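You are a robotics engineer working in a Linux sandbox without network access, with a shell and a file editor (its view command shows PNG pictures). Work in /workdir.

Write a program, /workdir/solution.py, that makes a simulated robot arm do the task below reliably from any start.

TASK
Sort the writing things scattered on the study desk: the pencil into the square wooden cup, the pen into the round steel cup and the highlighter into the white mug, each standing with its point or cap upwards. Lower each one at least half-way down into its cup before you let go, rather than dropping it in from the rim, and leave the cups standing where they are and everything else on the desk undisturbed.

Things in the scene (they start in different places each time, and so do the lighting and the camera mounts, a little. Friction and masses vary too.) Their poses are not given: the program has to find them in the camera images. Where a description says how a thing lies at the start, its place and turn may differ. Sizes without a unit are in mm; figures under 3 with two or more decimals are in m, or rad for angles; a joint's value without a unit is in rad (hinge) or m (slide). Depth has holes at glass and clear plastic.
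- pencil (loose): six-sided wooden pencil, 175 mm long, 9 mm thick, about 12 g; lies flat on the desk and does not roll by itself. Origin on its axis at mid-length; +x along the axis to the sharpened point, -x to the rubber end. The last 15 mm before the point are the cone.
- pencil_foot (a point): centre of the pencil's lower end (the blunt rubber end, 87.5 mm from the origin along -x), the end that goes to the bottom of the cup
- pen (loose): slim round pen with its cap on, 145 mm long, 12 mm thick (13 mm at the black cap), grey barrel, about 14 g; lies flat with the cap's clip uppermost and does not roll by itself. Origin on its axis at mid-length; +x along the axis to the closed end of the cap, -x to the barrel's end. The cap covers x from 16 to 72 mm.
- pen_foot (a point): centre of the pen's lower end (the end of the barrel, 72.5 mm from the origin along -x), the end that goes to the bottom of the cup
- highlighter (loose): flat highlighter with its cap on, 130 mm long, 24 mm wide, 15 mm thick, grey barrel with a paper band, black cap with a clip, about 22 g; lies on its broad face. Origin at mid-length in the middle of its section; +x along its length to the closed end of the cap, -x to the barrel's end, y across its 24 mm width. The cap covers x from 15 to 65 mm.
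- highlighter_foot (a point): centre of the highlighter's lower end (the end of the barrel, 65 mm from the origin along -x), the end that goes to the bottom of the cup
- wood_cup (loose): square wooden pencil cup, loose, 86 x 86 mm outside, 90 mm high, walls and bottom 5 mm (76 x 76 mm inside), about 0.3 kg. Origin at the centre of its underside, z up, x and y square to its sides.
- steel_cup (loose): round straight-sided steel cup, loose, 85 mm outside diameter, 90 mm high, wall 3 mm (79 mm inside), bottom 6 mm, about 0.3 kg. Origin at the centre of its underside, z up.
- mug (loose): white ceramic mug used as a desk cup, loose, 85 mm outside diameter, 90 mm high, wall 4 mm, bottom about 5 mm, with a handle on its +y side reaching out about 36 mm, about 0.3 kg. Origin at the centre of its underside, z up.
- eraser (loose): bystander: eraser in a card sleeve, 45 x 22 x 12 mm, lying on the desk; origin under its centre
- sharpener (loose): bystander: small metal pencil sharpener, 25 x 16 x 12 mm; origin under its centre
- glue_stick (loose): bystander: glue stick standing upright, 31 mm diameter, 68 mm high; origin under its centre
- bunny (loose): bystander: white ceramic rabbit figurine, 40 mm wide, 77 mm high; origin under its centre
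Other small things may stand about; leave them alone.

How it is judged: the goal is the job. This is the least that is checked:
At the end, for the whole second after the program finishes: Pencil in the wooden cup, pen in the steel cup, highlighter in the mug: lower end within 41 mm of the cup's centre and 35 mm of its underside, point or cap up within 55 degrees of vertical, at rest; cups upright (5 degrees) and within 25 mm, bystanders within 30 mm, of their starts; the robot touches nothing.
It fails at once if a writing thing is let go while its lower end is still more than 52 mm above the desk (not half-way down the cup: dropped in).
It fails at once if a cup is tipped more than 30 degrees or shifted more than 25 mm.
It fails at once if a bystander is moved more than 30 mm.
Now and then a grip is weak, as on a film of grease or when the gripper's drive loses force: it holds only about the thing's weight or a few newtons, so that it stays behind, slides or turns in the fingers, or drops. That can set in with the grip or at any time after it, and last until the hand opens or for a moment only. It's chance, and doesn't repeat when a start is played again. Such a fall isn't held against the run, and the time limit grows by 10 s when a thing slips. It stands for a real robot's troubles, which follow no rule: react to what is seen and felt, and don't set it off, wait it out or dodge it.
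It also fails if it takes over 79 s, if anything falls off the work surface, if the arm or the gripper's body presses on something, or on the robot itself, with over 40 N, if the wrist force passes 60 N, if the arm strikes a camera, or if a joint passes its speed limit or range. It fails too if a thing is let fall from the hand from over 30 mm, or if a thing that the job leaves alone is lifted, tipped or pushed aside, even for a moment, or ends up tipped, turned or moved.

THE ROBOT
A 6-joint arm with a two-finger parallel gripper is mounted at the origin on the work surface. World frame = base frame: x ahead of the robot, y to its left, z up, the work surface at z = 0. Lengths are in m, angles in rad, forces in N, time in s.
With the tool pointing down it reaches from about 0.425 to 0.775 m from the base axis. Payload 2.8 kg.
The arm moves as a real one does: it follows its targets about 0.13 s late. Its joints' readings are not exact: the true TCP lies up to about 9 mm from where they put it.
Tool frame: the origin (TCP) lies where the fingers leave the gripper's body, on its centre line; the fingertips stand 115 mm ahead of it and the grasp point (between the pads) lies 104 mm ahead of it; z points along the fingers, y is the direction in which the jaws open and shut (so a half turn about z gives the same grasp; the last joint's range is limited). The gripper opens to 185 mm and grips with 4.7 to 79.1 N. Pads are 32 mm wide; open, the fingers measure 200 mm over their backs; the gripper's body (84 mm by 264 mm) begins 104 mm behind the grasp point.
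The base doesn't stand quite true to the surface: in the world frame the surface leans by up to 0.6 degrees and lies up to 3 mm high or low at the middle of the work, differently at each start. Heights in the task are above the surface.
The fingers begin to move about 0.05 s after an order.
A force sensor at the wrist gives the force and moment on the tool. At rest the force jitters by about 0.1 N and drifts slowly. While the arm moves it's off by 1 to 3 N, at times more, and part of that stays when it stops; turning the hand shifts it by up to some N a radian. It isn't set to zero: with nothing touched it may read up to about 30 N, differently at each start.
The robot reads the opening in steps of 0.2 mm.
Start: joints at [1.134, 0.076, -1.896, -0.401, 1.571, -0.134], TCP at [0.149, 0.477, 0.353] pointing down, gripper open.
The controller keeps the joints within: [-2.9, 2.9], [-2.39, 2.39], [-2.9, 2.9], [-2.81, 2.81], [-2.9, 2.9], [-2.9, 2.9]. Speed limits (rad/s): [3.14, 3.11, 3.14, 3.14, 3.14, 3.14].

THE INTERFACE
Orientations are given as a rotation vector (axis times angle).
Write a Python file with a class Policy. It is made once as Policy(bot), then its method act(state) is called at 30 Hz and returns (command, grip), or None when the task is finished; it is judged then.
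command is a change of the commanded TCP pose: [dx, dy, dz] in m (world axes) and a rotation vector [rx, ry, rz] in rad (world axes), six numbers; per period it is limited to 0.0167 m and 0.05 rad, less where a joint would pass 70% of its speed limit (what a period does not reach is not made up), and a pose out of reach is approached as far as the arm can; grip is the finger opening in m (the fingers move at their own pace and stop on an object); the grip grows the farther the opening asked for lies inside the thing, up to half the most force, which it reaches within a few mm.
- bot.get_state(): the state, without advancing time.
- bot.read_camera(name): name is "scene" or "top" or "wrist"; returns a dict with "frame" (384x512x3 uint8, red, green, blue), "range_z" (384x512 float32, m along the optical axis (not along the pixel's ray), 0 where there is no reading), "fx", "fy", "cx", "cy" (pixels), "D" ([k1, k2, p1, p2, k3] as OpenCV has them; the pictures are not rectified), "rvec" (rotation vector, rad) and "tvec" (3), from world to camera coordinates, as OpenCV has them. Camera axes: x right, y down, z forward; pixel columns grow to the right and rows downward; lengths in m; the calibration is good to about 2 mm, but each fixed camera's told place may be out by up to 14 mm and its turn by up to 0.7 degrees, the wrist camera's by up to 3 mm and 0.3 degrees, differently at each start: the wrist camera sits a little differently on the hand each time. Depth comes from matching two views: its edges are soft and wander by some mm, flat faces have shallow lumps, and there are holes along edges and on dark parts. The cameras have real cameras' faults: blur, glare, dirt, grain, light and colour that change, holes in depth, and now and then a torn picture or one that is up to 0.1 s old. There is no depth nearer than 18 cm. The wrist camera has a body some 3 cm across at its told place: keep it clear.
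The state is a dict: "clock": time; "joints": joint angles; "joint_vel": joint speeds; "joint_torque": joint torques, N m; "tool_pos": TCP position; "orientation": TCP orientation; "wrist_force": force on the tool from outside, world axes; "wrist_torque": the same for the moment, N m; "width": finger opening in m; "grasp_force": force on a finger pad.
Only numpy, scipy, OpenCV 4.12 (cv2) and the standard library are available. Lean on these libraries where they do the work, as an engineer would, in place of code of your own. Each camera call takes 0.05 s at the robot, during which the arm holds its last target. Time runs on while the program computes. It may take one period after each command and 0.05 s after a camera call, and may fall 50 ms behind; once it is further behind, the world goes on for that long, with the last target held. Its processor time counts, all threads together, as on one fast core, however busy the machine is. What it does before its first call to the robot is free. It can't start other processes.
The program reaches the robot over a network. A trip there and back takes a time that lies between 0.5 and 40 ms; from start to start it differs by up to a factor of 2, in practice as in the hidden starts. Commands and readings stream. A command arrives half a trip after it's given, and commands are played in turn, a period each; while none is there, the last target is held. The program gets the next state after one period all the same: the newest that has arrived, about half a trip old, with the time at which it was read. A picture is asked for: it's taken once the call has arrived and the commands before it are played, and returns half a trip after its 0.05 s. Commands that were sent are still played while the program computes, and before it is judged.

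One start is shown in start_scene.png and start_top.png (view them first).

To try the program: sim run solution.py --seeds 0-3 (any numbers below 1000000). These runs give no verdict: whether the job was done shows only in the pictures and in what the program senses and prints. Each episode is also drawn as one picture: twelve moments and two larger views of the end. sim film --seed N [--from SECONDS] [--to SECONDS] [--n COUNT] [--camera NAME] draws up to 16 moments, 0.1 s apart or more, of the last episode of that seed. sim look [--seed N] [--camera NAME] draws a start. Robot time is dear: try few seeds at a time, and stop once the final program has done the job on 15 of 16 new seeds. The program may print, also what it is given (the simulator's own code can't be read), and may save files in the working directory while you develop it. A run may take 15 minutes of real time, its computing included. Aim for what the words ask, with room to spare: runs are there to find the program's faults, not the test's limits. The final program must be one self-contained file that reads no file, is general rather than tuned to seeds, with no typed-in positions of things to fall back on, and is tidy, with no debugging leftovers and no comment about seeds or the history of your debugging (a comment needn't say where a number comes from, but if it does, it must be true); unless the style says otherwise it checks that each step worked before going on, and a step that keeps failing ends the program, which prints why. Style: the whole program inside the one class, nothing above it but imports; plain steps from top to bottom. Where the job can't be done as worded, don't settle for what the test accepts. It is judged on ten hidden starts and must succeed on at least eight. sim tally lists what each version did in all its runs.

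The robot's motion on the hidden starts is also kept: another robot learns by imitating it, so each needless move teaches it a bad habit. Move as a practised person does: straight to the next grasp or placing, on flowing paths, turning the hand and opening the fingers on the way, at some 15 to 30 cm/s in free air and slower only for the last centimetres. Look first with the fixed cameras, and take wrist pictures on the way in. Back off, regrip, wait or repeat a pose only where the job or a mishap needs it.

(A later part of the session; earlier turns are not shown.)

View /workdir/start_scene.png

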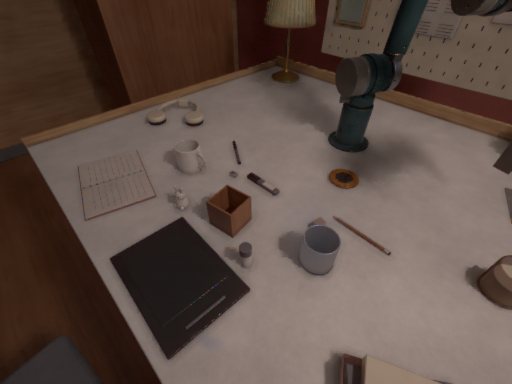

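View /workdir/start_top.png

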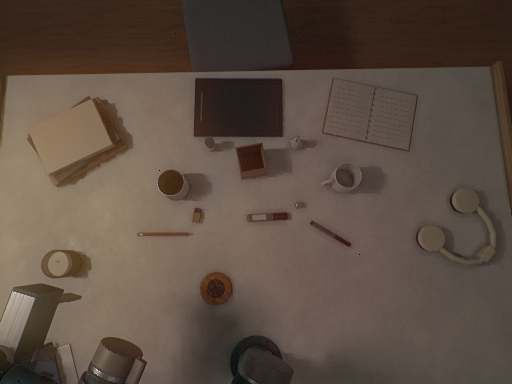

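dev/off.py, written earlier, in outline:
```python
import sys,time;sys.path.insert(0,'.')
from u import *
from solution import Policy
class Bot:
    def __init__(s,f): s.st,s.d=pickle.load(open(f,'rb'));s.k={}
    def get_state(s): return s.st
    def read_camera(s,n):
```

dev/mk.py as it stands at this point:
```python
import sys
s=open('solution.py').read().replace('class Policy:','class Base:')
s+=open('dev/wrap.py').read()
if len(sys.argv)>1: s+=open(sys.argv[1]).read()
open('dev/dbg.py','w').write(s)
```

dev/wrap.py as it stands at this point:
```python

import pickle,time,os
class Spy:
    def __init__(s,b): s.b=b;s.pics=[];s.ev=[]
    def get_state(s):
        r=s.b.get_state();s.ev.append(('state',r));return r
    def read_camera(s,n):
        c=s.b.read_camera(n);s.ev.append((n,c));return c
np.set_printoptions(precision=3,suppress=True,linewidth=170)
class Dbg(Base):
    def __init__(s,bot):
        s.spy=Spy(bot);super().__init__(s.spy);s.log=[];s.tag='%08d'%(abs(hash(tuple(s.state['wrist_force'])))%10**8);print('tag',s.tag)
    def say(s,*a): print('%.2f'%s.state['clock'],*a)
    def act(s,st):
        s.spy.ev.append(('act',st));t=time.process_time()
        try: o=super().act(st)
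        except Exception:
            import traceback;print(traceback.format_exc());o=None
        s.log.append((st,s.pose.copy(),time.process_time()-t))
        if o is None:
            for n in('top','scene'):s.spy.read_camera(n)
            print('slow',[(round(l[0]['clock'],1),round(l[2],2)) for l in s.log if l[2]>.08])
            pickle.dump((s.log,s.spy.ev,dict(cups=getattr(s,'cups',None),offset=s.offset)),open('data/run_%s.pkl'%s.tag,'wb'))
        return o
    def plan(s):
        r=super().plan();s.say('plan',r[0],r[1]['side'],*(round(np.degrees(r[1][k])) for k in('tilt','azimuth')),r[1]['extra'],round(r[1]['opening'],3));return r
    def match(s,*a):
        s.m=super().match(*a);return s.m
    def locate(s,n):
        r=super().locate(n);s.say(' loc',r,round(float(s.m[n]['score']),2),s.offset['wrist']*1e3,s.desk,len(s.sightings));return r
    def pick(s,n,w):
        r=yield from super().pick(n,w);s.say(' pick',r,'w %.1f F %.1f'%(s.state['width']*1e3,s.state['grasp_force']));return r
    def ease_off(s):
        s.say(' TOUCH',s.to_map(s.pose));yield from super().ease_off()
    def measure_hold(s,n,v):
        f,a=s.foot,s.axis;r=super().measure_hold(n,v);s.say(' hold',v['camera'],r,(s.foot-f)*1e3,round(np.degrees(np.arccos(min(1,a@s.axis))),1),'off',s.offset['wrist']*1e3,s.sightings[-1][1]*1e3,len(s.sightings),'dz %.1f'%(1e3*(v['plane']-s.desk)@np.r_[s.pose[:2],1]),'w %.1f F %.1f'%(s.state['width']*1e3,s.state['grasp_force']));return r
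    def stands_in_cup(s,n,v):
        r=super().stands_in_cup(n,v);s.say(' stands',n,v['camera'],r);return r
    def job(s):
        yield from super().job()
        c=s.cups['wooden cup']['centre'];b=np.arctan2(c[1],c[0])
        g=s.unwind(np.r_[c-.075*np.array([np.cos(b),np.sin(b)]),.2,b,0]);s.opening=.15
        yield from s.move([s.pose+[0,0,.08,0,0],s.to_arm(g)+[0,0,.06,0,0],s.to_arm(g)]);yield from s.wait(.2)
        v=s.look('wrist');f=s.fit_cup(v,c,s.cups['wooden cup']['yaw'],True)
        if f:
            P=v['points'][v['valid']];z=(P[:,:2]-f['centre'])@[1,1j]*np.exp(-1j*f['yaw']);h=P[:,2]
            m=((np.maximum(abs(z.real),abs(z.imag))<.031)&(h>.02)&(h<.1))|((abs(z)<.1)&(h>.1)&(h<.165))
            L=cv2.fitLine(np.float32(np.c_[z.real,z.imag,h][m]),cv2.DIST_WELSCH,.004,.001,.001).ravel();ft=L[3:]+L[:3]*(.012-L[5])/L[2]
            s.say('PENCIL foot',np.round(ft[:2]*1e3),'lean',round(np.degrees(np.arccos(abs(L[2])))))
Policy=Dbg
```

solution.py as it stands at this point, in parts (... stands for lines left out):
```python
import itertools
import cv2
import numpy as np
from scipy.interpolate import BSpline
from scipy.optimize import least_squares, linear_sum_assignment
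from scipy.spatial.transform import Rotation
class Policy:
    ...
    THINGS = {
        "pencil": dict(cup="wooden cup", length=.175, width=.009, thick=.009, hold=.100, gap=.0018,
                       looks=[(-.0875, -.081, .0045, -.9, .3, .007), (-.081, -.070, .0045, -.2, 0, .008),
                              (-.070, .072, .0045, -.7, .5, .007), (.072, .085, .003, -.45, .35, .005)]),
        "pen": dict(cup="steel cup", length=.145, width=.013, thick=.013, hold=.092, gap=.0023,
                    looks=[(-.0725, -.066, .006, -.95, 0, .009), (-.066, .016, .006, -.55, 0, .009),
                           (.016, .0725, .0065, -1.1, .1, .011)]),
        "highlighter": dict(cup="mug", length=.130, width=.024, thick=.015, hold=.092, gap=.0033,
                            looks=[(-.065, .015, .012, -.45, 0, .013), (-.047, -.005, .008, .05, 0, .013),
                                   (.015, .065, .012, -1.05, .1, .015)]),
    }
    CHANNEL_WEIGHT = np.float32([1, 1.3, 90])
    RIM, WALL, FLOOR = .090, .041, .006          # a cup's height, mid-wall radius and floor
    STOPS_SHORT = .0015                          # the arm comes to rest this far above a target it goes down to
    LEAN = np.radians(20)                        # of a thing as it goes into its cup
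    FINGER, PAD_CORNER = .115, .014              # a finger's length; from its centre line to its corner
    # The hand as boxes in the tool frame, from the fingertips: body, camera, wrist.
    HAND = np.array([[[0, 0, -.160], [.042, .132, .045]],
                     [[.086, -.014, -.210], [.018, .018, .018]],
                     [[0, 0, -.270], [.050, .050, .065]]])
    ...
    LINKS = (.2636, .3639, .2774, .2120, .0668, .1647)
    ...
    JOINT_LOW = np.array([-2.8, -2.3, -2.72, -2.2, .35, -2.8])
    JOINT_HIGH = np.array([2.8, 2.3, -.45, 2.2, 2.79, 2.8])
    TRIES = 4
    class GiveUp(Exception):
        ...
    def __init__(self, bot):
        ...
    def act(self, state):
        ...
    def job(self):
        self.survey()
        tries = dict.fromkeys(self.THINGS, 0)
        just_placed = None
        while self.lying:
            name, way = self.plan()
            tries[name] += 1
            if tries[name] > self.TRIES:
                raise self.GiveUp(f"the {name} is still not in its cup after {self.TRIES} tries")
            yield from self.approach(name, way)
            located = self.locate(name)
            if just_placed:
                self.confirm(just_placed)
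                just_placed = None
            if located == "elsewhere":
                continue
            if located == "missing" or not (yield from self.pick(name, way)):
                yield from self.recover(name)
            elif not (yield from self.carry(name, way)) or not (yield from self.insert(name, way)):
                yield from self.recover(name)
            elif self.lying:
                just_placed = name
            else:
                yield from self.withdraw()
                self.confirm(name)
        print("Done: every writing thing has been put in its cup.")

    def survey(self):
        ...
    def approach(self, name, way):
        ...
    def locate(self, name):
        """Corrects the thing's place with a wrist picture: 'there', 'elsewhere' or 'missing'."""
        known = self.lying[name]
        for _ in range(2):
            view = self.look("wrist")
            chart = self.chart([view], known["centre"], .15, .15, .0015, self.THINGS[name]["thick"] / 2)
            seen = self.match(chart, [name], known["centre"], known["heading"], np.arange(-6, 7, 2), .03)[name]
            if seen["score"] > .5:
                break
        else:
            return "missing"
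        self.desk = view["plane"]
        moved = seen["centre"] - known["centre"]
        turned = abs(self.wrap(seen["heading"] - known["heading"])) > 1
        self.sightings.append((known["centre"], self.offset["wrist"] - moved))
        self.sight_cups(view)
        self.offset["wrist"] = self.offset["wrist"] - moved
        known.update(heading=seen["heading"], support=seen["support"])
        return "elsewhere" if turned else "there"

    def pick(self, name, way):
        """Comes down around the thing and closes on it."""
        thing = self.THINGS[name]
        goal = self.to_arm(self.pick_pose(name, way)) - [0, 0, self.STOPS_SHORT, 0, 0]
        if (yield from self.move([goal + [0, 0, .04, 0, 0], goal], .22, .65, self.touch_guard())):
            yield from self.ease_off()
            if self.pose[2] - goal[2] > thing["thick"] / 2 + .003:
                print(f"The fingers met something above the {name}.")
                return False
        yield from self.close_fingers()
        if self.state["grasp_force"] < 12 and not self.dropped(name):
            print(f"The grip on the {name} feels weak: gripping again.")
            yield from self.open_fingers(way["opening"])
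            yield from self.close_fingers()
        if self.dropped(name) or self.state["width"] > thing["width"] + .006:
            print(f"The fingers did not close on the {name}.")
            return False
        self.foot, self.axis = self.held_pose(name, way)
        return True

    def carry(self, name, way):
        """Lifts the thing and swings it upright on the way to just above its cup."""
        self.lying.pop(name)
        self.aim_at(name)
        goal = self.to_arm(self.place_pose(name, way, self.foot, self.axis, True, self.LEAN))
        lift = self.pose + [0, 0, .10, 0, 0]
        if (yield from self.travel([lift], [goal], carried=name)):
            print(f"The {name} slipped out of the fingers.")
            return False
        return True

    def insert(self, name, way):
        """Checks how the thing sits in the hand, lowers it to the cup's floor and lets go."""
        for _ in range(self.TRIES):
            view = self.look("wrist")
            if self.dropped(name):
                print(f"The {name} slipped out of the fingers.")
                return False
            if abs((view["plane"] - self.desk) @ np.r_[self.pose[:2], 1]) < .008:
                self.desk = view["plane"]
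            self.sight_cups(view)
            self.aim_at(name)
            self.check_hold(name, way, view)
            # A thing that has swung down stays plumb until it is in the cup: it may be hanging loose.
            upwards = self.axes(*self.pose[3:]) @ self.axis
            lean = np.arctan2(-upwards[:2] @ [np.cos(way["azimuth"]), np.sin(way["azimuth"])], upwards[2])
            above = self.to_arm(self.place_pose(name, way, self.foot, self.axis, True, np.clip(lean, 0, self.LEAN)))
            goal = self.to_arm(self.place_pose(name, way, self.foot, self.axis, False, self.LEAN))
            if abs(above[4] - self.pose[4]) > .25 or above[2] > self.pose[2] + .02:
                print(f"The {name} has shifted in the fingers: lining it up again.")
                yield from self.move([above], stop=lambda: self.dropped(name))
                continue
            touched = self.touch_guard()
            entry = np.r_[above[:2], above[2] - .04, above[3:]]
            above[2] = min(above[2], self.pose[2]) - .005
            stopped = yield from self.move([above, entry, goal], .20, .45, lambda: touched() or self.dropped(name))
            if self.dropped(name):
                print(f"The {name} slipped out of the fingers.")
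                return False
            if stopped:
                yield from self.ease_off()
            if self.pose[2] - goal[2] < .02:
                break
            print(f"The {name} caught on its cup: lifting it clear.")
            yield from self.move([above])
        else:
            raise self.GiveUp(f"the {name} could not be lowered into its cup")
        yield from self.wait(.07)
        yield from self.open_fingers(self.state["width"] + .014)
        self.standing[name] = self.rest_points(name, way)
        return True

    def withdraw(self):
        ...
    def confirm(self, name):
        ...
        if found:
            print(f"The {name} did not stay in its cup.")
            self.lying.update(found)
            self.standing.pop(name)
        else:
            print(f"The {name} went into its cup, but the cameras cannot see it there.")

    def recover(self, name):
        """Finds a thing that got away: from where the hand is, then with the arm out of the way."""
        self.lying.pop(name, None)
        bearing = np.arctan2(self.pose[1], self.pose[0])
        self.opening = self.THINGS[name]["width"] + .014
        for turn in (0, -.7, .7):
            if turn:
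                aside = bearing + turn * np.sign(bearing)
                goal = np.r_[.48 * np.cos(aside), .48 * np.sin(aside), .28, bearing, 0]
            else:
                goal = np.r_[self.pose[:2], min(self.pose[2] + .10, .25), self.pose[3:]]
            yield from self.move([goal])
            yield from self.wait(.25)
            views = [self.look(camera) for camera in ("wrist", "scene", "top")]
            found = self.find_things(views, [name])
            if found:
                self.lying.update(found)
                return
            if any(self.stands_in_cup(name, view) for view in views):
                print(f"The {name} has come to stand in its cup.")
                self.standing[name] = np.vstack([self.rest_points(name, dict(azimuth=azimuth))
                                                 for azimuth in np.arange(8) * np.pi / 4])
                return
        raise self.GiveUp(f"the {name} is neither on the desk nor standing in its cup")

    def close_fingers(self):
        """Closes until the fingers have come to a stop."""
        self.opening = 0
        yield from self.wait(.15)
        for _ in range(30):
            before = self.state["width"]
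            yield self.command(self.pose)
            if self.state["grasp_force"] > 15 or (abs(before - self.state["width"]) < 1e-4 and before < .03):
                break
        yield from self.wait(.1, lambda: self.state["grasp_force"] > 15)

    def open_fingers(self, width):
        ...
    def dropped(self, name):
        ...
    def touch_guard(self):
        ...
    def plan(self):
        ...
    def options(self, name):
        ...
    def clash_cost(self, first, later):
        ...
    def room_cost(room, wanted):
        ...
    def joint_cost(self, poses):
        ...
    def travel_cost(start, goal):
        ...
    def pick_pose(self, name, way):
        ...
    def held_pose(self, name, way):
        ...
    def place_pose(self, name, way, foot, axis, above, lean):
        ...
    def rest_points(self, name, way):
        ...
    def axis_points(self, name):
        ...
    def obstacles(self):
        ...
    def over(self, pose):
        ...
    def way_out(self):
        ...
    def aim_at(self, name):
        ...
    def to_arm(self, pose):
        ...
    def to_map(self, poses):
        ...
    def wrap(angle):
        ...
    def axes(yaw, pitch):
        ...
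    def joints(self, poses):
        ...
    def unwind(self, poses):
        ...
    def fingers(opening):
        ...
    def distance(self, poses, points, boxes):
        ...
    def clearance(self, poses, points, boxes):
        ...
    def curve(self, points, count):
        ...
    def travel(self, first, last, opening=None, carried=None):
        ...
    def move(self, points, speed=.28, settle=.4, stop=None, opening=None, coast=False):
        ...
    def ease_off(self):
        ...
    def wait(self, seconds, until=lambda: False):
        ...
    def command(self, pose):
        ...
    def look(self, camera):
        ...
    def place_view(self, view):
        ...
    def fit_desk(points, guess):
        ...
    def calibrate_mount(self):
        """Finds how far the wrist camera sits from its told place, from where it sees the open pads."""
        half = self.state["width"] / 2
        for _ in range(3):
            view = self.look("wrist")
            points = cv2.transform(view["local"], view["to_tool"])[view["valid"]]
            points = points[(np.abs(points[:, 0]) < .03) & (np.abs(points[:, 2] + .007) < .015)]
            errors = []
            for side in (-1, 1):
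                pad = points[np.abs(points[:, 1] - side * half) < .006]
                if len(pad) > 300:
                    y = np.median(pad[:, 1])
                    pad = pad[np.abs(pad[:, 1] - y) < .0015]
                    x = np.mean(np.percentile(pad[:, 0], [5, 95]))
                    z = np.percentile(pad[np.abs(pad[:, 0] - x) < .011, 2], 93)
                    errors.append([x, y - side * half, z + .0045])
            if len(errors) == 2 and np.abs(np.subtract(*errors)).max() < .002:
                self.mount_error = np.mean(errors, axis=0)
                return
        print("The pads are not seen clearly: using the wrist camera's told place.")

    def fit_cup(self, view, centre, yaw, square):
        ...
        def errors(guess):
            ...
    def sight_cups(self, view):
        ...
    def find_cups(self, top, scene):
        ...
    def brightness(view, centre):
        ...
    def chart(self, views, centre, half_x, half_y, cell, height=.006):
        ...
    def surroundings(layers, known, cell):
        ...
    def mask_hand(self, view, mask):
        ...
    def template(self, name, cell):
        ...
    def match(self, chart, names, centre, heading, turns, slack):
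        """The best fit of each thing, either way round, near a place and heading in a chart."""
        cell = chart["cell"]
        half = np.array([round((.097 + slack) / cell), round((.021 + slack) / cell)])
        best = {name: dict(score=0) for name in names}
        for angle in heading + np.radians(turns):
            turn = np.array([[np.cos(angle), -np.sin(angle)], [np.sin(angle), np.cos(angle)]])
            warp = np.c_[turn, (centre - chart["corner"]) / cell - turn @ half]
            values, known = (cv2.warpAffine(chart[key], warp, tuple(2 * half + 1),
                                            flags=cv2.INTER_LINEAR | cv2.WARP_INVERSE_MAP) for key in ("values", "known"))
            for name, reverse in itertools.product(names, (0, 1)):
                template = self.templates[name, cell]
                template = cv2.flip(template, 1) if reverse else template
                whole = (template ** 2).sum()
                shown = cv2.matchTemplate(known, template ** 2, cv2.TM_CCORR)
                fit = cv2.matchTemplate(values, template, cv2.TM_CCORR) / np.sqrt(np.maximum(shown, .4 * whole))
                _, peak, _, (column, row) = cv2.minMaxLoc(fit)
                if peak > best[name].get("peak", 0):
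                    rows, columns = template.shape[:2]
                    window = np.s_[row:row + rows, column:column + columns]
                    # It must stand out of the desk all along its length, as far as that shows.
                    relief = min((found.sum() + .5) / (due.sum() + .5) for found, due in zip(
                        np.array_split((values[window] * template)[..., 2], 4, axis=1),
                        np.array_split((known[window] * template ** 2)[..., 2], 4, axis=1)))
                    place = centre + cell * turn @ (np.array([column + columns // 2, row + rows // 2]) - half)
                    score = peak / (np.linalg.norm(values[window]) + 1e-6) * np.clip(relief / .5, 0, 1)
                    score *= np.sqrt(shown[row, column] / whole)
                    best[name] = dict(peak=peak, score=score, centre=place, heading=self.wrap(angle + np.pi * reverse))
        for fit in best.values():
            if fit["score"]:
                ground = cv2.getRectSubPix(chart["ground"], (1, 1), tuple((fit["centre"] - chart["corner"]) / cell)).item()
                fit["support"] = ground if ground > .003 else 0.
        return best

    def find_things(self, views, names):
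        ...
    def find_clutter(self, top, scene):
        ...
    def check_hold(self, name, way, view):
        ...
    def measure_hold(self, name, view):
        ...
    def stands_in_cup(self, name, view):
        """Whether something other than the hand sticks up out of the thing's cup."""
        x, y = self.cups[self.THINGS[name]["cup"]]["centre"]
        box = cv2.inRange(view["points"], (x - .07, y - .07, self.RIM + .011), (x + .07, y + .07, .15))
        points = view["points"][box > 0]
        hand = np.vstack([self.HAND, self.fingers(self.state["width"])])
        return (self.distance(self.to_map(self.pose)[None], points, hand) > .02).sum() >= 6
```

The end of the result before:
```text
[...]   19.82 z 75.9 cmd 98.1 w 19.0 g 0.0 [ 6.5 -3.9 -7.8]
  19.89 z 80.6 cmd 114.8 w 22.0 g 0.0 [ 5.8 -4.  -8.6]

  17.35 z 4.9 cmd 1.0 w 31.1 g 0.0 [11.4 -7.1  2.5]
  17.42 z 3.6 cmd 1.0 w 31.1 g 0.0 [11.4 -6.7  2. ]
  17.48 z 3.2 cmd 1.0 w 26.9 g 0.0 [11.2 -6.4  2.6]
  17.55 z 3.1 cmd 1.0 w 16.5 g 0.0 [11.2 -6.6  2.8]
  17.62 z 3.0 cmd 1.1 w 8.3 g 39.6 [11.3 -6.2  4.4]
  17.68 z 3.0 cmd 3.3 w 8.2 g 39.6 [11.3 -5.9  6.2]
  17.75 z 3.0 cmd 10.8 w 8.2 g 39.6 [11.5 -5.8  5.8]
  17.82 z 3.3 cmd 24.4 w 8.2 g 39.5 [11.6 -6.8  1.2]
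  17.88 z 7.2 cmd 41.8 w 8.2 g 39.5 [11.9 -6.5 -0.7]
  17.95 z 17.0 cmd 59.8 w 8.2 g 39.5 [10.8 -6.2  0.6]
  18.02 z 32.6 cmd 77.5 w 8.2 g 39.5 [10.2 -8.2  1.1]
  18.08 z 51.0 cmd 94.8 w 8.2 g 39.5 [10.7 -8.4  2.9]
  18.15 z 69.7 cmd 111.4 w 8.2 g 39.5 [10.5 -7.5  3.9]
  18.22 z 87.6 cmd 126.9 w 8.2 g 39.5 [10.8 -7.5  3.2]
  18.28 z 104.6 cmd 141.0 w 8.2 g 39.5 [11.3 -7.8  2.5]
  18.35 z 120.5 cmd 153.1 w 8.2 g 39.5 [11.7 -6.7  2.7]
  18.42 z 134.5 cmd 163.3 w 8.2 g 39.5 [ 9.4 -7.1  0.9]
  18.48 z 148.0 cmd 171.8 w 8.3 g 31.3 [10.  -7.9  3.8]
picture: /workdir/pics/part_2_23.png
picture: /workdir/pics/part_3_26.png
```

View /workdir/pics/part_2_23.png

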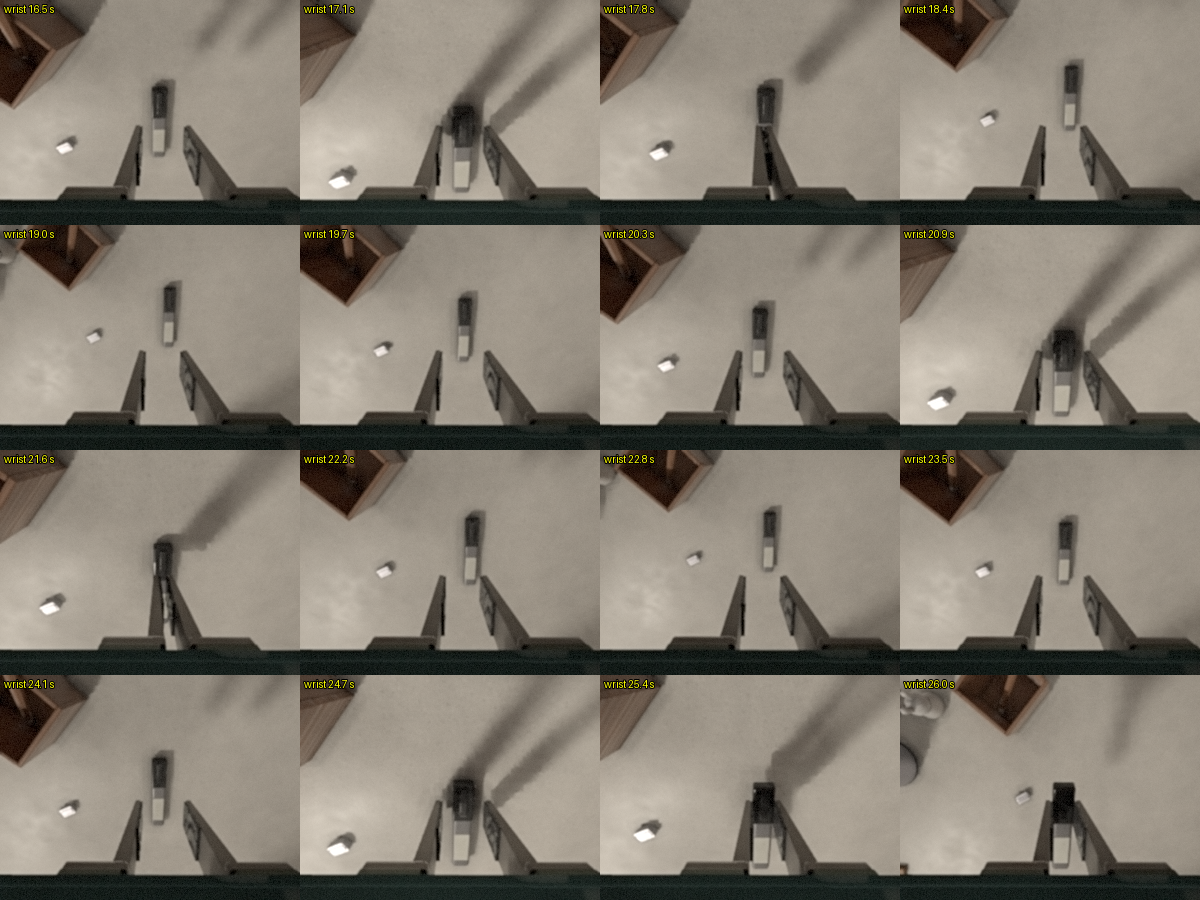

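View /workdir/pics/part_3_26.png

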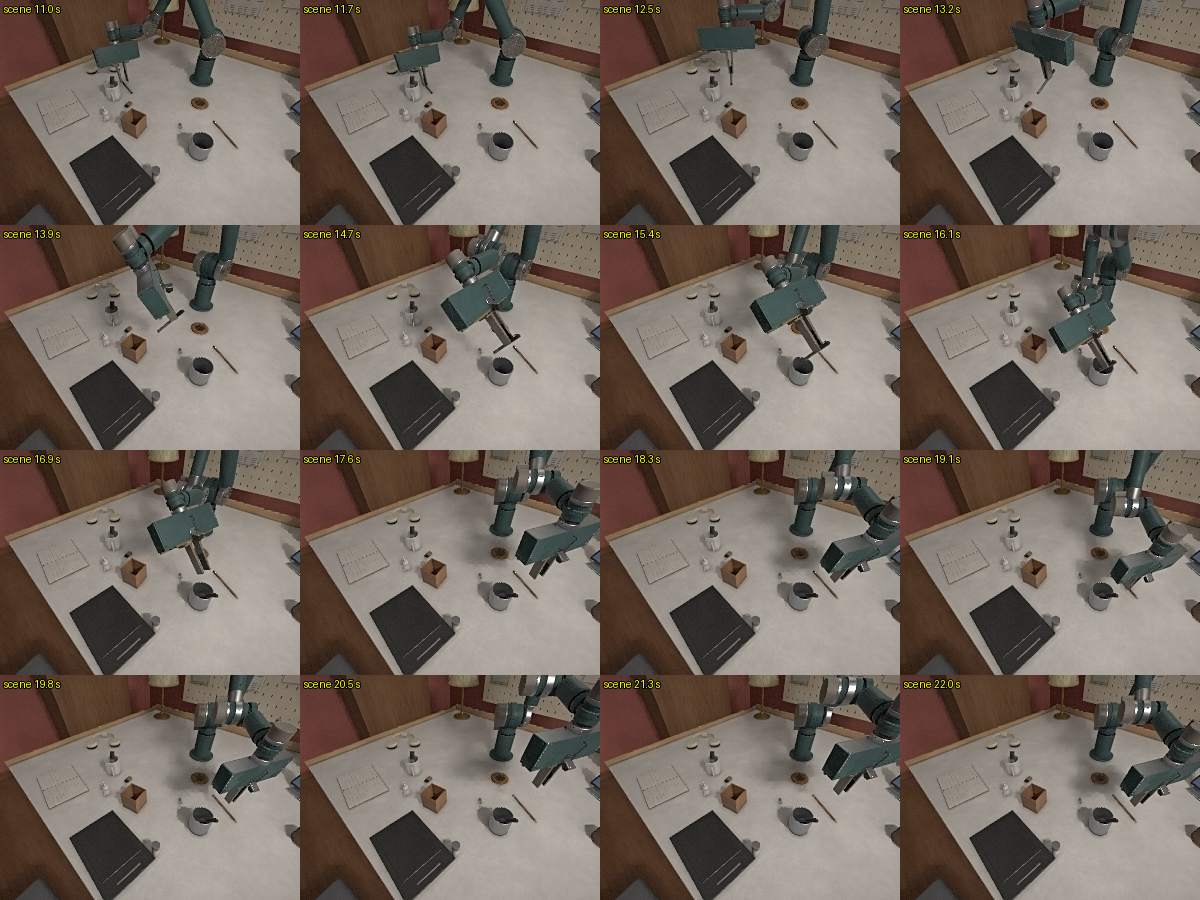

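```bash
cd /workdir; cat > dev/dirm.py <<'E'
from off import *
import glob,os
class RB:
    def __init__(s,ev): s.ev=ev;s.i=0
    def nxt(s,k):
        n,c=s.ev[s.i];s.i+=1;assert n==k,(n,k);return c
    def get_state(s): return s.nxt('state')
    def read_camera(s,n): return s.nxt(n)
class P(Policy):
    def match(s,chart,names,*a):
        r=super().match(chart,names,*a)
        for n in names:
            if r[n]['score']>.7:
                pk=[]
                for h in (0,np.pi):
                    t=s.templates[n,chart['cell']];f=cv2.flip
                    cv2.flip=lambda a,b:a
                    pk.append(Policy.match(s,chart,[n],r[n]['centre'],r[n]['heading']+h,(0,),.015)[n].get('peak',0));cv2.flip=f
                if n==max(names,key=lambda k:r[k]['score']):M.setdefault((n,chart['cell']),[]).append(round(100*(1-pk[1]/pk[0]),1))
        return r
M={}
for f in sorted(glob.glob('data/run_*'),key=os.path.getmtime)[-8:]:
    log,ev,_=pickle.load(open(f,'rb'));b=RB(ev);p=P(b)
    try:
        while p.act(b.nxt('act')):pass
    except AssertionError as e:print(e)
for i in range(16):P(Bot(f'data/fix/s{i}.pkl')).survey()
for k in sorted(M):print(k,np.sort(M[k]))
E
OMP_NUM_THREADS=1 python3 dev/dirm.py
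```

```text
Done: every writing thing has been put in its cup.
Done: every writing thing has been put in its cup.
Done: every writing thing has been put in its cup.
Done: every writing thing has been put in its cup.
Done: every writing thing has been put in its cup.
The highlighter slipped out of the fingers.
The highlighter slipped out of the fingers.
Done: every writing thing has been put in its cup.
The pencil slipped out of the fingers.
Done: every writing thing has been put in its cup.
Done: every writing thing has been put in its cup.
('highlighter', 0.0015) [ 8.4  9.2 11.6 12.6 12.8 13.  13.4 13.6 14.3 14.3]
('highlighter', 0.003) [ 8.8 11.4 11.5 11.8 12.6 12.9 13.4 13.6 13.6 13.7 14.  14.3 14.4 14.5 14.8 15.  15.3 15.3 15.8 15.8 16.1 16.3 16.3 16.8 17.1 18.6]
('pen', 0.0015) [ 6.5  6.8  7.4  8.3  8.5  8.7  9.2 11.5]
('pen', 0.003) [ 6.1  6.7  7.1  7.4  7.4  7.8  7.8  7.9  8.   8.   8.2  8.8  8.9  9.1  9.3  9.5  9.8 10.2 10.2 10.3 11.3 11.9 12.7 13.4]
('pencil', 0.0015) [0.8 1.6 2.  2.6 2.7 2.8 2.9 3.  3.1]
('pencil', 0.003) [1.  1.  1.3 1.4 1.4 1.6 1.7 1.7 1.7 1.8 1.9 2.  2.  2.1 2.1 2.1 2.2 2.4 2.5 2.6 2.8 2.8 2.8 3.  3.2]
```

```bash
cd /workdir; python3 - <<'E'
s=open('solution.py').read()
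def rep(a,b):
    global s
    assert s.count(a)==1,a
    s=s.replace(a,b)
def between(a,b,new):
    global s
    i=s.index(a);j=s.index(b,i);s=s[:i]+new+s[j:]
rep("TRIES = 4","TRIES = 6")
between('            if located == "elsewhere"','        print("Done','''            if located == "other way round":
                continue
            if located == "missing":
                yield from self.recover(name)
                continue
            if not (yield from self.pick(name, way)):
                continue
            if not (yield from self.carry(name, way)):
                if self.pose[2] > .13:           # lost lower down, it lies where it was
                    yield from self.recover(name)
                continue
            if not (yield from self.insert(name, way)):
                yield from self.recover(name)
                continue
            just_placed = name
            if not self.lying:
                yield from self.withdraw()
                self.confirm(name)
                just_placed = None
''')
rep("'there', 'elsewhere' or 'missing'","'there', 'other way round' or 'missing'")
between("        turned = abs(self.wrap(seen","    def pick(",'''        self.sightings.append((known["centre"], self.offset["wrist"] - moved))
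        self.sight_cups(view)
        self.offset["wrist"] = self.offset["wrist"] - moved
        # Which end is the cap is decided by the earlier pictures and this one together.
        agrees = abs(self.wrap(seen["heading"] - known["heading"])) < 1
        sureness = known["sureness"] + (seen["sureness"] if agrees else -seen["sureness"])
        heading = seen["heading"] + (np.pi if not agrees and sureness > 0 else 0)
        known.update(heading=self.wrap(heading), support=seen["support"], sureness=abs(sureness))
        return "there" if sureness > 0 else "other way round"

''')
rep("        self.lying.pop(name)\n        self.aim_at(name)\n","        self.aim_at(name)\n")
rep("        self.standing[name] = self.rest_points(name, way)\n","        del self.lying[name]\n        self.standing[name] = self.rest_points(name, way)\n")
between("    def recover(","    def close_fingers",'''    def recover(self, name):
        """Finds a thing that got away: from where the hand is, then with the arm out of the way."""
        del self.lying[name]
        self.opening = self.THINGS[name]["width"] + .014
        bearing = np.arctan2(self.pose[1], self.pose[0])
        lookouts = [np.r_[self.pose[:2], .23, self.pose[3], 0]]
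        for aside in bearing + np.sign(bearing) * np.array([-.6, .6]):
            lookouts.append(np.r_[.48 * np.cos(aside), .48 * np.sin(aside), .25, bearing, 0])
        for lookout in lookouts:
            yield from self.move(self.way_out() + [lookout])
            yield from self.wait(.15)
            views = [self.look(camera) for camera in ("wrist", "scene", "top")]
            found = self.find_things(views, [name])
            stands = any(self.stands_in_cup(name, view) for view in views)
            if found and (found[name]["score"] > .75 or not stands):
                self.lying.update(found)
                return
            if stands:
                print(f"The {name} has come to stand in its cup.")
                self.standing[name] = self.rest_points(name, dict(azimuth=np.arange(8) * np.pi / 4)).reshape(-1, 3)
                return
        raise self.GiveUp(f"the {name} is neither on the desk nor standing in its cup")

''')
rep("        best = {name: dict(score=0) for name in names}\n","        best = {name: dict(score=0) for name in names}\n        peaks = {name: np.zeros(2) for name in names}\n")
rep('''                if peak > best[name].get("peak", 0):
''','''                better = peak > peaks[name].max()
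                peaks[name][reverse] = max(peaks[name][reverse], peak)
                if better:
''')
rep("dict(peak=peak, score","dict(score")
rep('''        for fit in best.values():
            if fit["score"]:
''','''        for name, fit in best.items():
            if fit["score"]:
                fit["sureness"] = 1 - peaks[name].min() / peaks[name].max()
''')
# a repeated approach must not carry the old pitch into a bend meant for cups
open('solution.py','w').write(s)
w=open('dev/wrap.py').read()
w=w.replace("round(float(s.m[n]['score']),2),","round(float(s.m[n]['score']),2),round(100*s.m[n].get('sureness',0),1),")
open('dev/wrap.py','w').write(w)
E
cat > dev/x_drop.py <<'E'
class T(Dbg):
    """sets each thing down elsewhere, then pretends it fell in mid-carry; every other one is gripped askew"""
    done=()
    def carry(s,n,w):
        if n in s.done: return (yield from super().carry(n,w))
        s.done+=(n,);rng=np.random.default_rng(int(s.tag)+len(s.done));start=s.pose.copy();c=s.cups[s.THINGS[n]['cup']]['centre']
        ob=np.vstack([s.obstacles()]+[s.axis_points(o) for o in s.lying if o!=n])
        for k in range(3000):
            xy=c+rng.uniform(-.14,.14,2);p=s.unwind(np.r_[xy,s.to_map(start)[2]+.004,rng.uniform(-3.14,3.14),start[4]])
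            A=s.axes(*p[3:]);pts=p[:3]+(s.foot+np.linspace(0,s.THINGS[n]['length'],12)[:,None]*s.axis)@A.T
            d=np.linalg.norm(pts[:,None,:2]-ob[:,:2],axis=2).min()
            if .028<d<.04 and np.hypot(*xy)<.7 and s.joint_cost(p)<.3 and s.clearance(p[None],ob,s.HAND)[0]>.015:break
        g=s.to_arm(p);up=[0,0,.26,0,0]
        yield from s.move([start+up,start+up,g+up,g+up,g+[0,0,.05,0,0],g],settle=.7)
        yield from s.open_fingers(s.state['width']+.012)
        mid=s.to_arm(s.place_pose(n,w,s.foot,s.axis,True,s.LEAN));mid[4]*=.7;mid[:2]=(mid[:2]+g[:2])/2
        yield from s.move([g+up,g+up,mid]);s.say('SET DOWN',n,pts.mean(0),round(np.degrees(np.arctan2(*(pts[-1]-pts[0])[1::-1]))))
        return False
    def find_things(s,v,n):
        r=super().find_things(v,n)
        if len(n)==1:s.say('FOUND',{k:(x['centre'],round(np.degrees(x['heading'])),round(float(x['score']),2),round(100*x['sureness'],1)) for k,x in r.items()})
        return r
Policy=T
E
python3 dev/mk.py dev/x_drop.py; sim run dev/dbg.py --seeds 30-32 | grep -v -E "printed|Done|drawn| pick True| hold wrist True"
```

```text
seed 30: ran (52.14 s, 1.38 s of it while the program computed)
  peaks (forces smoothed over 0.04 s; joint_speed as a share of its limit): {'wrist_N': 23.11, 'joint_speed': 0.63}
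    tag 92966581
    The pads are not seen clearly: using the wrist camera's told place.
    0.00 plan highlighter -1.0 16 260 0.0 0.046
    2.41  loc there 0.95 14.1 [-11.713  -0.244] [ 0.003  0.002 -0.006] 2
    9.57 SET DOWN highlighter [0.423 0.334 0.01 ] -30
    10.57 FOUND {'highlighter': (array([0.398, 0.307]), 43, 0.97, np.float64(14.0))}
    10.57  stands highlighter wrist False
    10.57  stands highlighter scene False
    10.57  stands highlighter top False
    10.57 plan highlighter -1.0 16 260 0.0 0.046
    12.08  loc there 0.93 13.7 [-13.829  -0.096] [ 0.003  0.002 -0.006] 4
    16.36 plan pen 1.0 16 300 0.0 0.035
    18.19  loc there 0.92 9.9 [-9.851 -2.907] [ 0.009 -0.001 -0.006] 5
    18.19  stands highlighter scene True
    25.00 SET DOWN pen [0.455 0.086 0.009] 135
    25.97 FOUND {'pen': (array([0.454, 0.089]), 133, 0.89, np.float64(10.2))}
    25.97  stands pen wrist False
    25.97  stands pen scene False
    25.97  stands pen top True
    25.97 plan pen 1.0 16 300 0.0 0.035
    27.39  loc there 0.85 4.1 [-13.033   0.274] [ 0.008 -0.007 -0.006] 7
    31.87 plan pencil 1.0 16 198 0.0 0.031
    33.90  loc there 0.92 2.4 [-6.782  0.281] [ 0.004 -0.006 -0.005] 9
    33.90  stands pen scene True
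    40.11 SET DOWN pencil [ 0.491 -0.213  0.007] 47
    41.14 FOUND {'pencil': (array([ 0.49 , -0.213]), 47, 0.9, np.float64(1.5))}
    41.14  stands pencil wrist False
    41.14  stands pencil scene False
    41.14  stands pencil top False
    41.14 plan pencil 1.0 16 198 0.0 0.031
    42.37  loc there 0.94 2.4 [-7.953  3.424] [ 0.004 -0.006 -0.005] 11
    47.88  stands pencil scene True
    50.63 PENCIL foot [-37.   4.] lean 40
    slow [(0.0, 0.68), (10.6, 0.5), (18.2, 0.08), (26.0, 0.33), (41.1, 0.19)]
seed 31: ran (64.19 s, 2.01 s of it while the program computed)
  peaks (forces smoothed over 0.04 s; joint_speed as a share of its limit): {'wrist_N': 4.52, 'joint_speed': 0.62}
    tag 44058873
    0.00 plan pen 1.0 24 40 0.0 0.035
    2.45  loc there 0.91 8.6 [10.129  4.081] [ 0.015  0.003 -0.007] 2
    12.44 SET DOWN pen [ 0.59  -0.336  0.009] 37
    13.34 FOUND {}
    13.34  stands pen wrist False
    13.34  stands pen scene False
    13.34  stands pen top False
    15.75 FOUND {'pen': (array([ 0.603, -0.332]), 40, 0.84, np.float64(11.9))}
    15.75  stands pen wrist False
    15.75  stands pen scene False
    15.75  stands pen top False
    15.75 plan highlighter 1.0 8 300 0.0 0.046
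    17.32  loc there 0.94 11.1 [16.131  2.589] [ 0.006  0.    -0.003] 3
    24.03 SET DOWN highlighter [0.557 0.201 0.01 ] -169
    25.07 FOUND {'highlighter': (array([0.557, 0.205]), -167, 0.92, np.float64(8.0))}
    25.07  stands highlighter wrist False
    25.07  stands highlighter scene False
    25.07  stands highlighter top False
    25.07 plan highlighter 1.0 16 300 0.0 0.046
    26.96  loc there 0.91 5.5 [12.041  7.906] [ 0.009 -0.002 -0.003] 5
    31.70 plan pencil 1.0 16 262 0.0 0.031
    34.33  loc there 0.78 2.5 [21.948  7.174] [ 0.01   0.011 -0.003] 7
    34.33  stands highlighter scene True
    45.91 SET DOWN pencil [ 0.533 -0.075  0.007] -41
    46.88 FOUND {'pencil': (array([ 0.533, -0.078]), -40, 0.84, np.float64(0.8))}
    46.88  stands pencil wrist False
    46.88  stands pencil scene False
    46.88  stands pencil top False
    46.88 plan pencil -1.0 16 82 0.0 0.031
    48.44  loc there 0.7 2.0 [17.6   9.07] [ 0.007  0.004 -0.003] 10
    52.88 plan pen 1.0 16 220 0.0 0.035
    54.78  loc there 0.88 4.2 [20.696  7.334] [0.005 0.01  0.   ] 12
    54.78  stands pencil scene True
    60.14  stands pen scene True
    62.73 PENCIL foot [-2. 36.] lean 40
    slow [(0.0, 0.66), (13.3, 0.48), (15.8, 0.46), (25.1, 0.43), (46.9, 0.32)]
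seed 32: ran (53.68 s, 1.32 s of it while the program computed)
  peaks (forces smoothed over 0.04 s; joint_speed as a share of its limit): {'wrist_N': 3.67, 'joint_speed': 0.62}
    tag 39416199
    0.00 plan highlighter -1.0 16 260 0.0 0.046
    2.29  loc there 0.84 13.1 [-5.006 26.911] [ 0.001  0.004 -0.   ] 1
    9.54 SET DOWN highlighter [0.538 0.384 0.01 ] -46
    10.51 FOUND {'highlighter': (array([0.536, 0.381]), -44, 0.96, np.float64(12.4))}
    10.51  stands highlighter wrist True
    10.51 plan highlighter 1.0 16 140 -0.012 0.046
    12.18  loc there 0.96 13.5 [-9.248 26.985] [ 0.003 -0.001  0.   ] 2
    16.35 plan pencil 1.0 16 78 0.0 0.031
    18.02  loc there 0.91 2.4 [-1.45  26.128] [ 0.003 -0.    -0.   ] 6
    18.02  stands highlighter scene True
    24.69 SET DOWN pencil [0.478 0.033 0.007] -130
    25.66 FOUND {'pencil': (array([0.48 , 0.035]), -130, 0.94, np.float64(2.1))}
    25.66  stands pencil wrist False
    25.66  stands pencil scene False
    25.66  stands pencil top False
    25.66 plan pencil 1.0 16 258 0.0 0.031
    27.08  loc there 0.89 2.3 [-0.301 25.163] [ 0.003  0.001 -0.   ] 8
    32.39 plan pen 1.0 16 240 0.0 0.035
    34.16  loc there 0.94 8.5 [ 2.29 26.15] [ 0.004  0.001 -0.001] 12
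    34.16  stands pencil scene True
    41.67 SET DOWN pen [ 0.535 -0.316  0.009] 168
    42.63 FOUND {'pen': (array([ 0.536, -0.315]), 167, 0.92, np.float64(5.2))}
    42.63  stands pen wrist True
    42.63 plan pen 1.0 16 40 0.0 0.035
    44.67  loc there 0.91 6.9 [ 2.29 26.15] [0.003 0.002 0.   ] 14
    50.31  stands pen scene True
    52.23 PENCIL foot [-38.   1.] lean 39
    slow [(0.0, 0.68), (10.5, 0.48), (25.7, 0.33), (42.6, 0.2)]
3 run
```

```bash
cd /workdir; cat > dev/i.py <<'E'
from off import *
import glob,os,importlib.util
log,ev,_=pickle.load(open('data/run_92966581.pkl','rb'))
W=[c for n,c in ev if n=='wrist'][:3]
cv2.imwrite('m.png',np.hstack([np.vstack([c['frame'][...,::-1],cv2.applyColorMap(np.clip((c['range_z']-.15)*700,0,255).astype('u1'),2)]) for c in W]))
class RB:
    def __init__(s,ev): s.ev=ev;s.i=0
    def nxt(s,k):
        n,c=s.ev[s.i];s.i+=1;assert n==k,(n,k);return c
    def get_state(s): return s.nxt('state')
    def read_camera(s,n): return s.nxt(n)
sp=importlib.util.spec_from_file_location('d','dev/dbg.py');m=importlib.util.module_from_spec(sp);sp.loader.exec_module(m)
D=[]
class P(m.Policy):
    def say(s,*a):pass
    def stands_in_cup(s,n,v):
        r=super().stands_in_cup(n,v)
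        x,y=s.cups[s.THINGS[n]['cup']]['centre'];Q=v['points']
        D.append((s.tag,n,v['camera'],n in s.standing,Q.copy(),(x,y),s.to_map(s.pose),s.state['width']))
        box=(abs(Q[...,0]-x)<.07)&(abs(Q[...,1]-y)<.07)&(Q[...,2]>.101)&(Q[...,2]<.15)
        print(n,v['camera'],n in s.standing,r,box.sum(),np.round(np.percentile(Q[box][:,2],[25,50,75,100])*1e3) if box.any() else '',cv2.erode(np.uint8(box),np.ones((2,2))).sum(),cv2.erode(np.uint8(box),np.ones((3,3))).sum());return r
for t in ('92966581','44058873','39416199'):
    log,ev,_=pickle.load(open(f'data/run_{t}.pkl','rb'));b=RB(ev);p=P(b);p.tag=t
    try:
        while p.state['clock']<log[-50][0]['clock'] and p.act(b.nxt('act')):pass
    except AssertionError as e:print(e)
E
OMP_NUM_THREADS=1 python3 dev/i.py
```

View /workdir/m.png

```text
tag 92966581
The pads are not seen clearly: using the wrist camera's told place.
highlighter wrist False False 1 [122. 122. 122. 122.] 0 0
highlighter scene False False 0  0 0
highlighter top False False 2 [132. 134. 137. 140.] 0 0
highlighter scene True True 115 [109. 118. 122. 125.] 89 66
pen wrist False False 0  0 0
pen scene False False 0  0 0
pen top False True 7 [116. 123. 136. 145.] 0 0
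pen scene True True 58 [106. 111. 117. 123.] 40 25
pencil wrist False False 0  0 0
pencil scene False False 0  0 0
pencil top False False 0  0 0
pencil scene True True 22 [105. 112. 117. 127.] 8 2
Done: every writing thing has been put in its cup.
tag 44058873
pen wrist False False 2 [130. 130. 131. 131.] 0 0
pen scene False False 0  0 0
pen top False False 0  0 0
pen wrist False False 0  0 0
pen scene False False 0  0 0
pen top False False 0  0 0
highlighter wrist False False 3 [116. 122. 123. 124.] 0 0
highlighter scene False False 0  0 0
highlighter top False False 1 [126. 126. 126. 126.] 0 0
highlighter scene True True 145 [109. 117. 123. 127.] 118 93
pencil wrist False False 2 [103. 105. 106. 107.] 0 0
pencil scene False False 0  0 0
pencil top False False 1 [133. 133. 133. 133.] 0 0
pencil scene True True 27 [109. 116. 124. 134.] 6 0
pen scene True True 24 [105. 112. 116. 121.] 9 1
Done: every writing thing has been put in its cup.
tag 39416199
highlighter wrist False True 7 [110. 114. 138. 145.] 0 0
highlighter scene True True 95 [106. 112. 115. 119.] 72 52
pencil wrist False False 2 [120. 125. 129. 133.] 0 0
pencil scene False False 0  0 0
pencil top False False 0  0 0
pencil scene True True 31 [106. 116. 123. 135.] 17 7
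pen wrist False True 9 [114. 122. 129. 140.] 0 0
pen scene True True 10 [103. 106. 111. 114.] 0 0
Done: every writing thing has been put in its cup.
```

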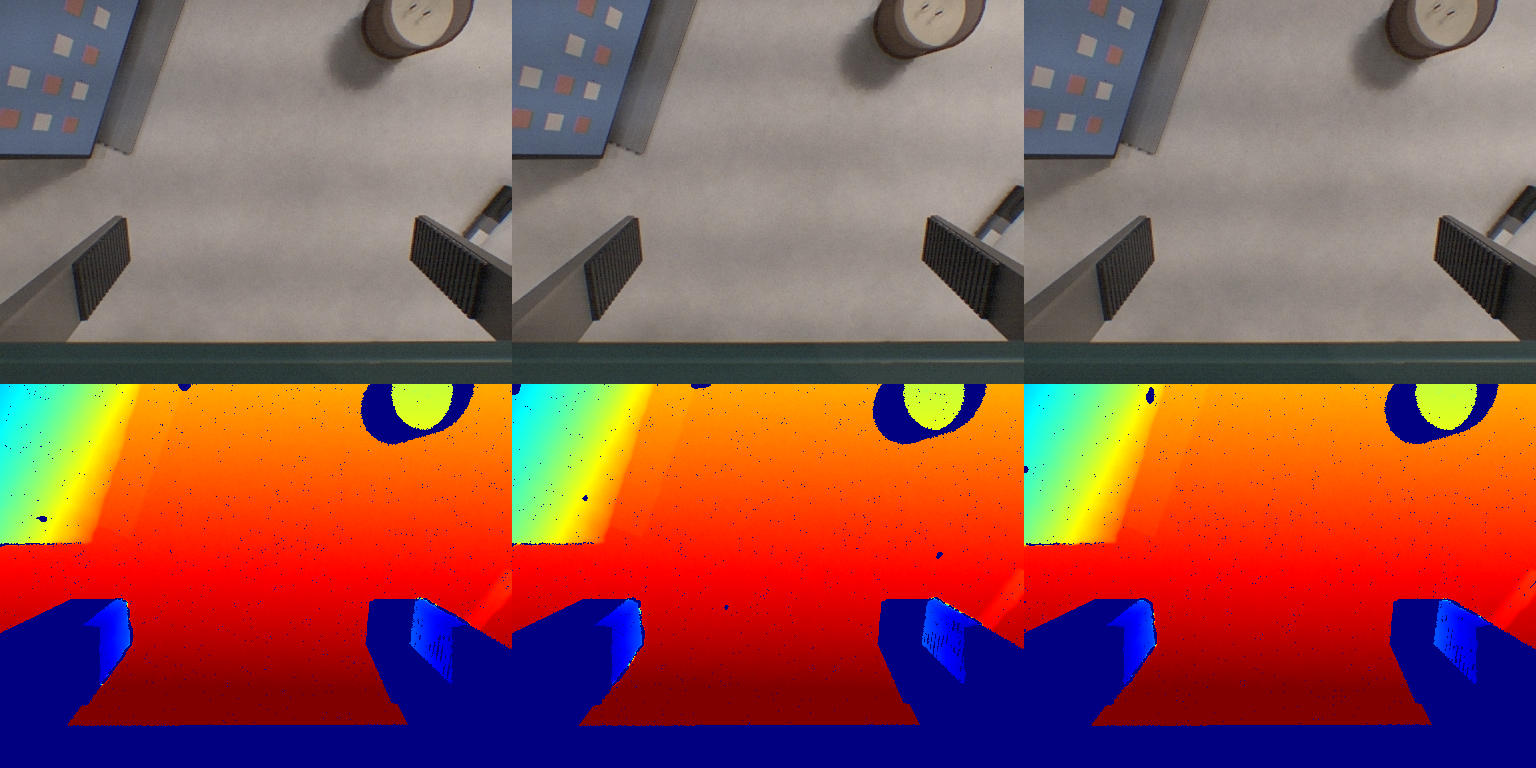

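```bash
cd /workdir; cat > dev/j.py <<'E'
from off import *
import glob
src=open('solution.py').read().replace("            if len(errors) == 2 and","            print(np.round(np.array(errors).ravel()*1e3,1),np.round(np.subtract(*errors)*1e3,1));return\n            if len(errors) == 2 and")
exec(src)
seen=set()
for f in glob.glob('data/run_*'):
    log,ev,_=pickle.load(open(f,'rb'));b=Bot.__new__(Bot);b.st=ev[0][1];b.d=ev;b.k={};print(f[9:17],end=' ');Policy(b).calibrate_mount()
E
python3 dev/j.py
```

```text
51911636 [ 1.4 -2.4 -1.   0.9 -2.1  0.7] [ 0.4 -0.2 -1.8]
05964446 [1.6 0.1 1.2 1.1 0.7 2.2] [ 0.5 -0.6 -1.1]
92966581 [ 1.4 -0.3  0.3  0.2 -0.1  2.4] [ 1.2 -0.1 -2.1]
38134847 [ 0.9 -2.5 -0.8  0.6 -2.2 -0.1] [ 0.3 -0.3 -0.7]
74516144 [ 3.4 -0.2 -0.7  2.8  0.2 -0.6] [ 0.6 -0.4 -0.1]
55794561 [ 2.5 -0.3 -2.5  1.8 -0.3 -0.7] [ 0.6 -0.  -1.7]
26672049 [ 4.5 -2.8  0.7  4.4 -2.4  2.1] [ 0.  -0.5 -1.4]
83577717 [2.  1.4 1.1 1.9 2.  1.5] [ 0.1 -0.6 -0.3]
18955025 [ 0.2  0.2 -0.5 -0.3  0.4  0.1] [ 0.5 -0.2 -0.5]
44937710 [ 3.6 -1.2 -2.5  2.5 -0.5 -0.6] [ 1.2 -0.7 -1.9]
40736302 [ 1.4  0.  -0.9  0.6  0.4  0.5] [ 0.8 -0.4 -1.4]
39416199 [ 2.5 -1.1 -2.3  1.7 -0.4  0.6] [ 0.9 -0.7 -3. ]
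44058873 [ 4.2  1.7  0.   3.   2.5 -0.2] [ 1.2 -0.7  0.2]
21127300 [ 2.4  0.4 -2.2  1.9  0.6 -1.5] [ 0.5 -0.1 -0.7]
22434209 [ 1.7  0.1 -3.2  1.3 -0.  -2.1] [ 0.4  0.2 -1.1]
47841980 [ 2.3 -0.1 -2.   2.  -0.5 -1.2] [ 0.3  0.5 -0.8]
21634045 [ 3.  -2.9 -2.6  2.4 -3.7 -2. ] [ 0.6  0.8 -0.7]
36369905 [ 2.8  0.8 -0.6  2.2  1.2 -0.1] [ 0.6 -0.5 -0.5]
34557149 [ 0.2 -1.2 -0.9 -0.9 -0.9  0.3] [ 1.1 -0.3 -1.3]
83108983 [ 3.6 -0.1  0.4  3.3 -0.6  2. ] [ 0.2  0.5 -1.6]
```

```bash
cd /workdir; python3 - <<'E'
s=open('solution.py').read()
def rep(a,b):
    global s
    assert s.count(a)==1,a
    s=s.replace(a,b)
def between(a,b,new):
    global s
    i=s.index(a);j=s.index(b,i);s=s[:i]+new+s[j:]
rep("errors.append([x, y - side * half, z + .0045])","errors.append([x, y - side * half, z] - self.PAD_SEEN_AT)")
rep(".max() < .002:",".max() < .005:")
rep("    STOPS_SHORT","    PAD_SEEN_AT = np.array([.0015, 0, -.0045])   # what calibrate_mount reads with a camera in its told place\n    STOPS_SHORT")
i=s.index('        points = view["points"][box > 0]')
s=s[:i]+'''        blobs = cv2.connectedComponents(box)[1][box > 0]
        hand = np.vstack([self.HAND, self.fingers(self.state["width"])])
        clear = self.distance(self.to_map(self.pose)[None], view["points"][box > 0], hand)[0] > .02
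        return np.bincount(blobs[clear], minlength=1).max() >= (25 if view["camera"] == "wrist" else 6)
'''
open('solution.py','w').write(s)
E
cat > dev/x_turn.py <<'E'
class T(Dbg):
    """grips at a steeper tilt than the program believes, as if the thing had turned in the fingers"""
    def pick(s,n,w):
        w2=dict(w)
        for t in (55,45,35,25):
            w2['tilt']=np.radians(t);p=s.pick_pose(n,w2)
            if s.joint_cost(p)<1 and s.clearance(p[None],s.obstacles(),s.HAND)[0]>.02:break
        else: w2=w
        yield from s.move([s.to_arm(s.pick_pose(n,w2))+[0,0,.05,0,0]])
        r=yield from super().pick(n,w2);s.say('TURNED by',round(np.degrees(w2['tilt']-w['tilt'])))
        s.foot,s.axis=s.held_pose(n,w);return r
Policy=T
E
python3 dev/mk.py dev/x_turn.py; sim run dev/dbg.py --seeds 7,10,33 | grep -v -E "printed|Done|drawn| loc there|slow"
```

```text
seed 7: ran (26.96 s, 0.52 s of it while the program computed)
  peaks (forces smoothed over 0.04 s; joint_speed as a share of its limit): {'wrist_N': 2.81, 'joint_speed': 0.67}
    tag 99210169
    0.00 plan pen -1.0 16 280 0.0 0.035
    3.99  pick True w 10.5 F 39.7
    3.99 TURNED by 39
    7.03  hold wrist True [28.972  0.    44.842] 33.7 off [-3.468  3.861] [-4.502  7.343] 3 dz 0.0 w 10.4 F 39.5
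    8.35 plan highlighter 1.0 16 100 0.0 0.046
    9.35  stands pen scene True
    11.15  pick True w 23.5 F 39.6
    11.15 TURNED by 29
    13.32  hold wrist True [-28.585   0.     43.973] 33.2 off [-1.518  2.668] [-0.534  1.793] 6 dz 0.0 w 23.5 F 39.5
    14.61 plan pencil 1.0 16 26 0.0 0.031
    17.18  stands highlighter scene True
    18.88  pick True w 7.5 F 39.6
    18.88 TURNED by 0
    21.04  hold wrist True [-0.628  0.    -0.465] 0.2 off [7.285 2.176] [5.566 1.32 ] 9 dz 0.0 w 7.2 F 39.5
    23.47  stands pencil scene False
    23.47  stands pencil top True
    25.50 PENCIL foot [36.  1.] lean 39
seed 10: ran (23.89 s, 0.53 s of it while the program computed)
  peaks (forces smoothed over 0.04 s; joint_speed as a share of its limit): {'wrist_N': 5.75, 'joint_speed': 0.47}
    tag 91454355
    0.00 plan pen -1.0 16 280 0.0 0.035
    4.00  pick True w 10.5 F 39.7
    4.00 TURNED by 19
    5.87  hold wrist True [ 8.663  0.    20.469] 13.9 off [-0.636  7.204] [-0.626  7.196] 2 dz 0.0 w 10.5 F 39.5
    7.12 plan highlighter 1.0 16 100 0.0 0.046
    9.43  stands pen scene True
    11.22  pick True w 23.5 F 39.5
    11.22 TURNED by 29
    13.22  hold wrist True [-27.088   0.     42.679] 32.0 off [ 2.47  10.761] [ 2.206 10.611] 6 dz 0.0 w 23.5 F 39.5
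    14.52 plan pencil 1.0 16 74 0.0 0.031
    16.48  stands highlighter scene True
    18.42  pick True w 7.8 F 39.6
    18.42 TURNED by 39
    20.52  hold wrist True [-48.393   0.     58.657] 45.0 off [3.693 9.985] [4.163 9.28 ] 9 dz 0.0 w 7.7 F 39.5
    The pencil has shifted in the fingers: lining it up again.
    21.23  hold wrist True [0.579 0.    0.554] 0.1 off [3.553 9.829] [3.36  9.612] 10 dz 0.0 w 7.7 F 39.5
    Traceback (most recent call last):
      File "/workdir/dev/dbg.py", line 981, in act
        try: o=super().act(st)
               ~~~~~~~~~~~^^^^
      File "/workdir/dev/dbg.py", line 76, in act
        return next(self.steps, None)
      File "/workdir/dev/dbg.py", line 1005, in job
        yield from super().job()
      File "/workdir/dev/dbg.py", line 113, in job
        yield from self.withdraw()
      File "/workdir/dev/dbg.py", line 236, in withdraw
        yield from self.move(out + [out[-1] + [0, 0, .04, 0, 0]])
                                    ~~~^^^^
    IndexError: list index out of range
    
seed 33: ran (27.58 s, 0.52 s of it while the program computed)
  peaks (forces smoothed over 0.04 s; joint_speed as a share of its limit): {'wrist_N': 3.77, 'joint_speed': 0.61}
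    tag 87249920
    0.00 plan pen -1.0 16 260 0.0 0.035
    3.83  pick True w 10.7 F 39.6
    3.83 TURNED by 0
    The pen slipped out of the fingers.
    4.30 plan pen -1.0 16 260 0.0 0.035
    6.45  pick True w 10.7 F 39.7
    6.45 TURNED by 0
    8.38  hold wrist True [-0. -0.  0.] 0.0 off [-5.628  3.93 ] [-5.816  3.833] 4 dz 0.0 w 10.5 F 39.5
    9.61 plan highlighter 1.0 8 80 0.0 0.046
    11.14  stands pen scene True
    12.82  pick True w 23.7 F 39.5
    12.82 TURNED by 0
    14.65  hold wrist True [-1.768  0.    -0.08 ] 0.1 off [-2.181  5.482] [-2.479  5.573] 7 dz 0.0 w 23.7 F 39.4
    15.87 plan pencil 1.0 16 23 0.0 0.031
    18.00  stands highlighter scene True
    19.71  pick True w 7.5 F 39.5
    19.71 TURNED by 19
    22.07  hold wrist True [-18.605   0.     34.878] 22.9 off [-1.348  4.873] [-3.329  3.63 ] 10 dz 0.0 w 7.3 F 39.4
    24.53  stands pencil scene False
    24.53  stands pencil top False
    24.53  stands pencil wrist True
    26.12 PENCIL foot [35.  2.] lean 39
3 run
```

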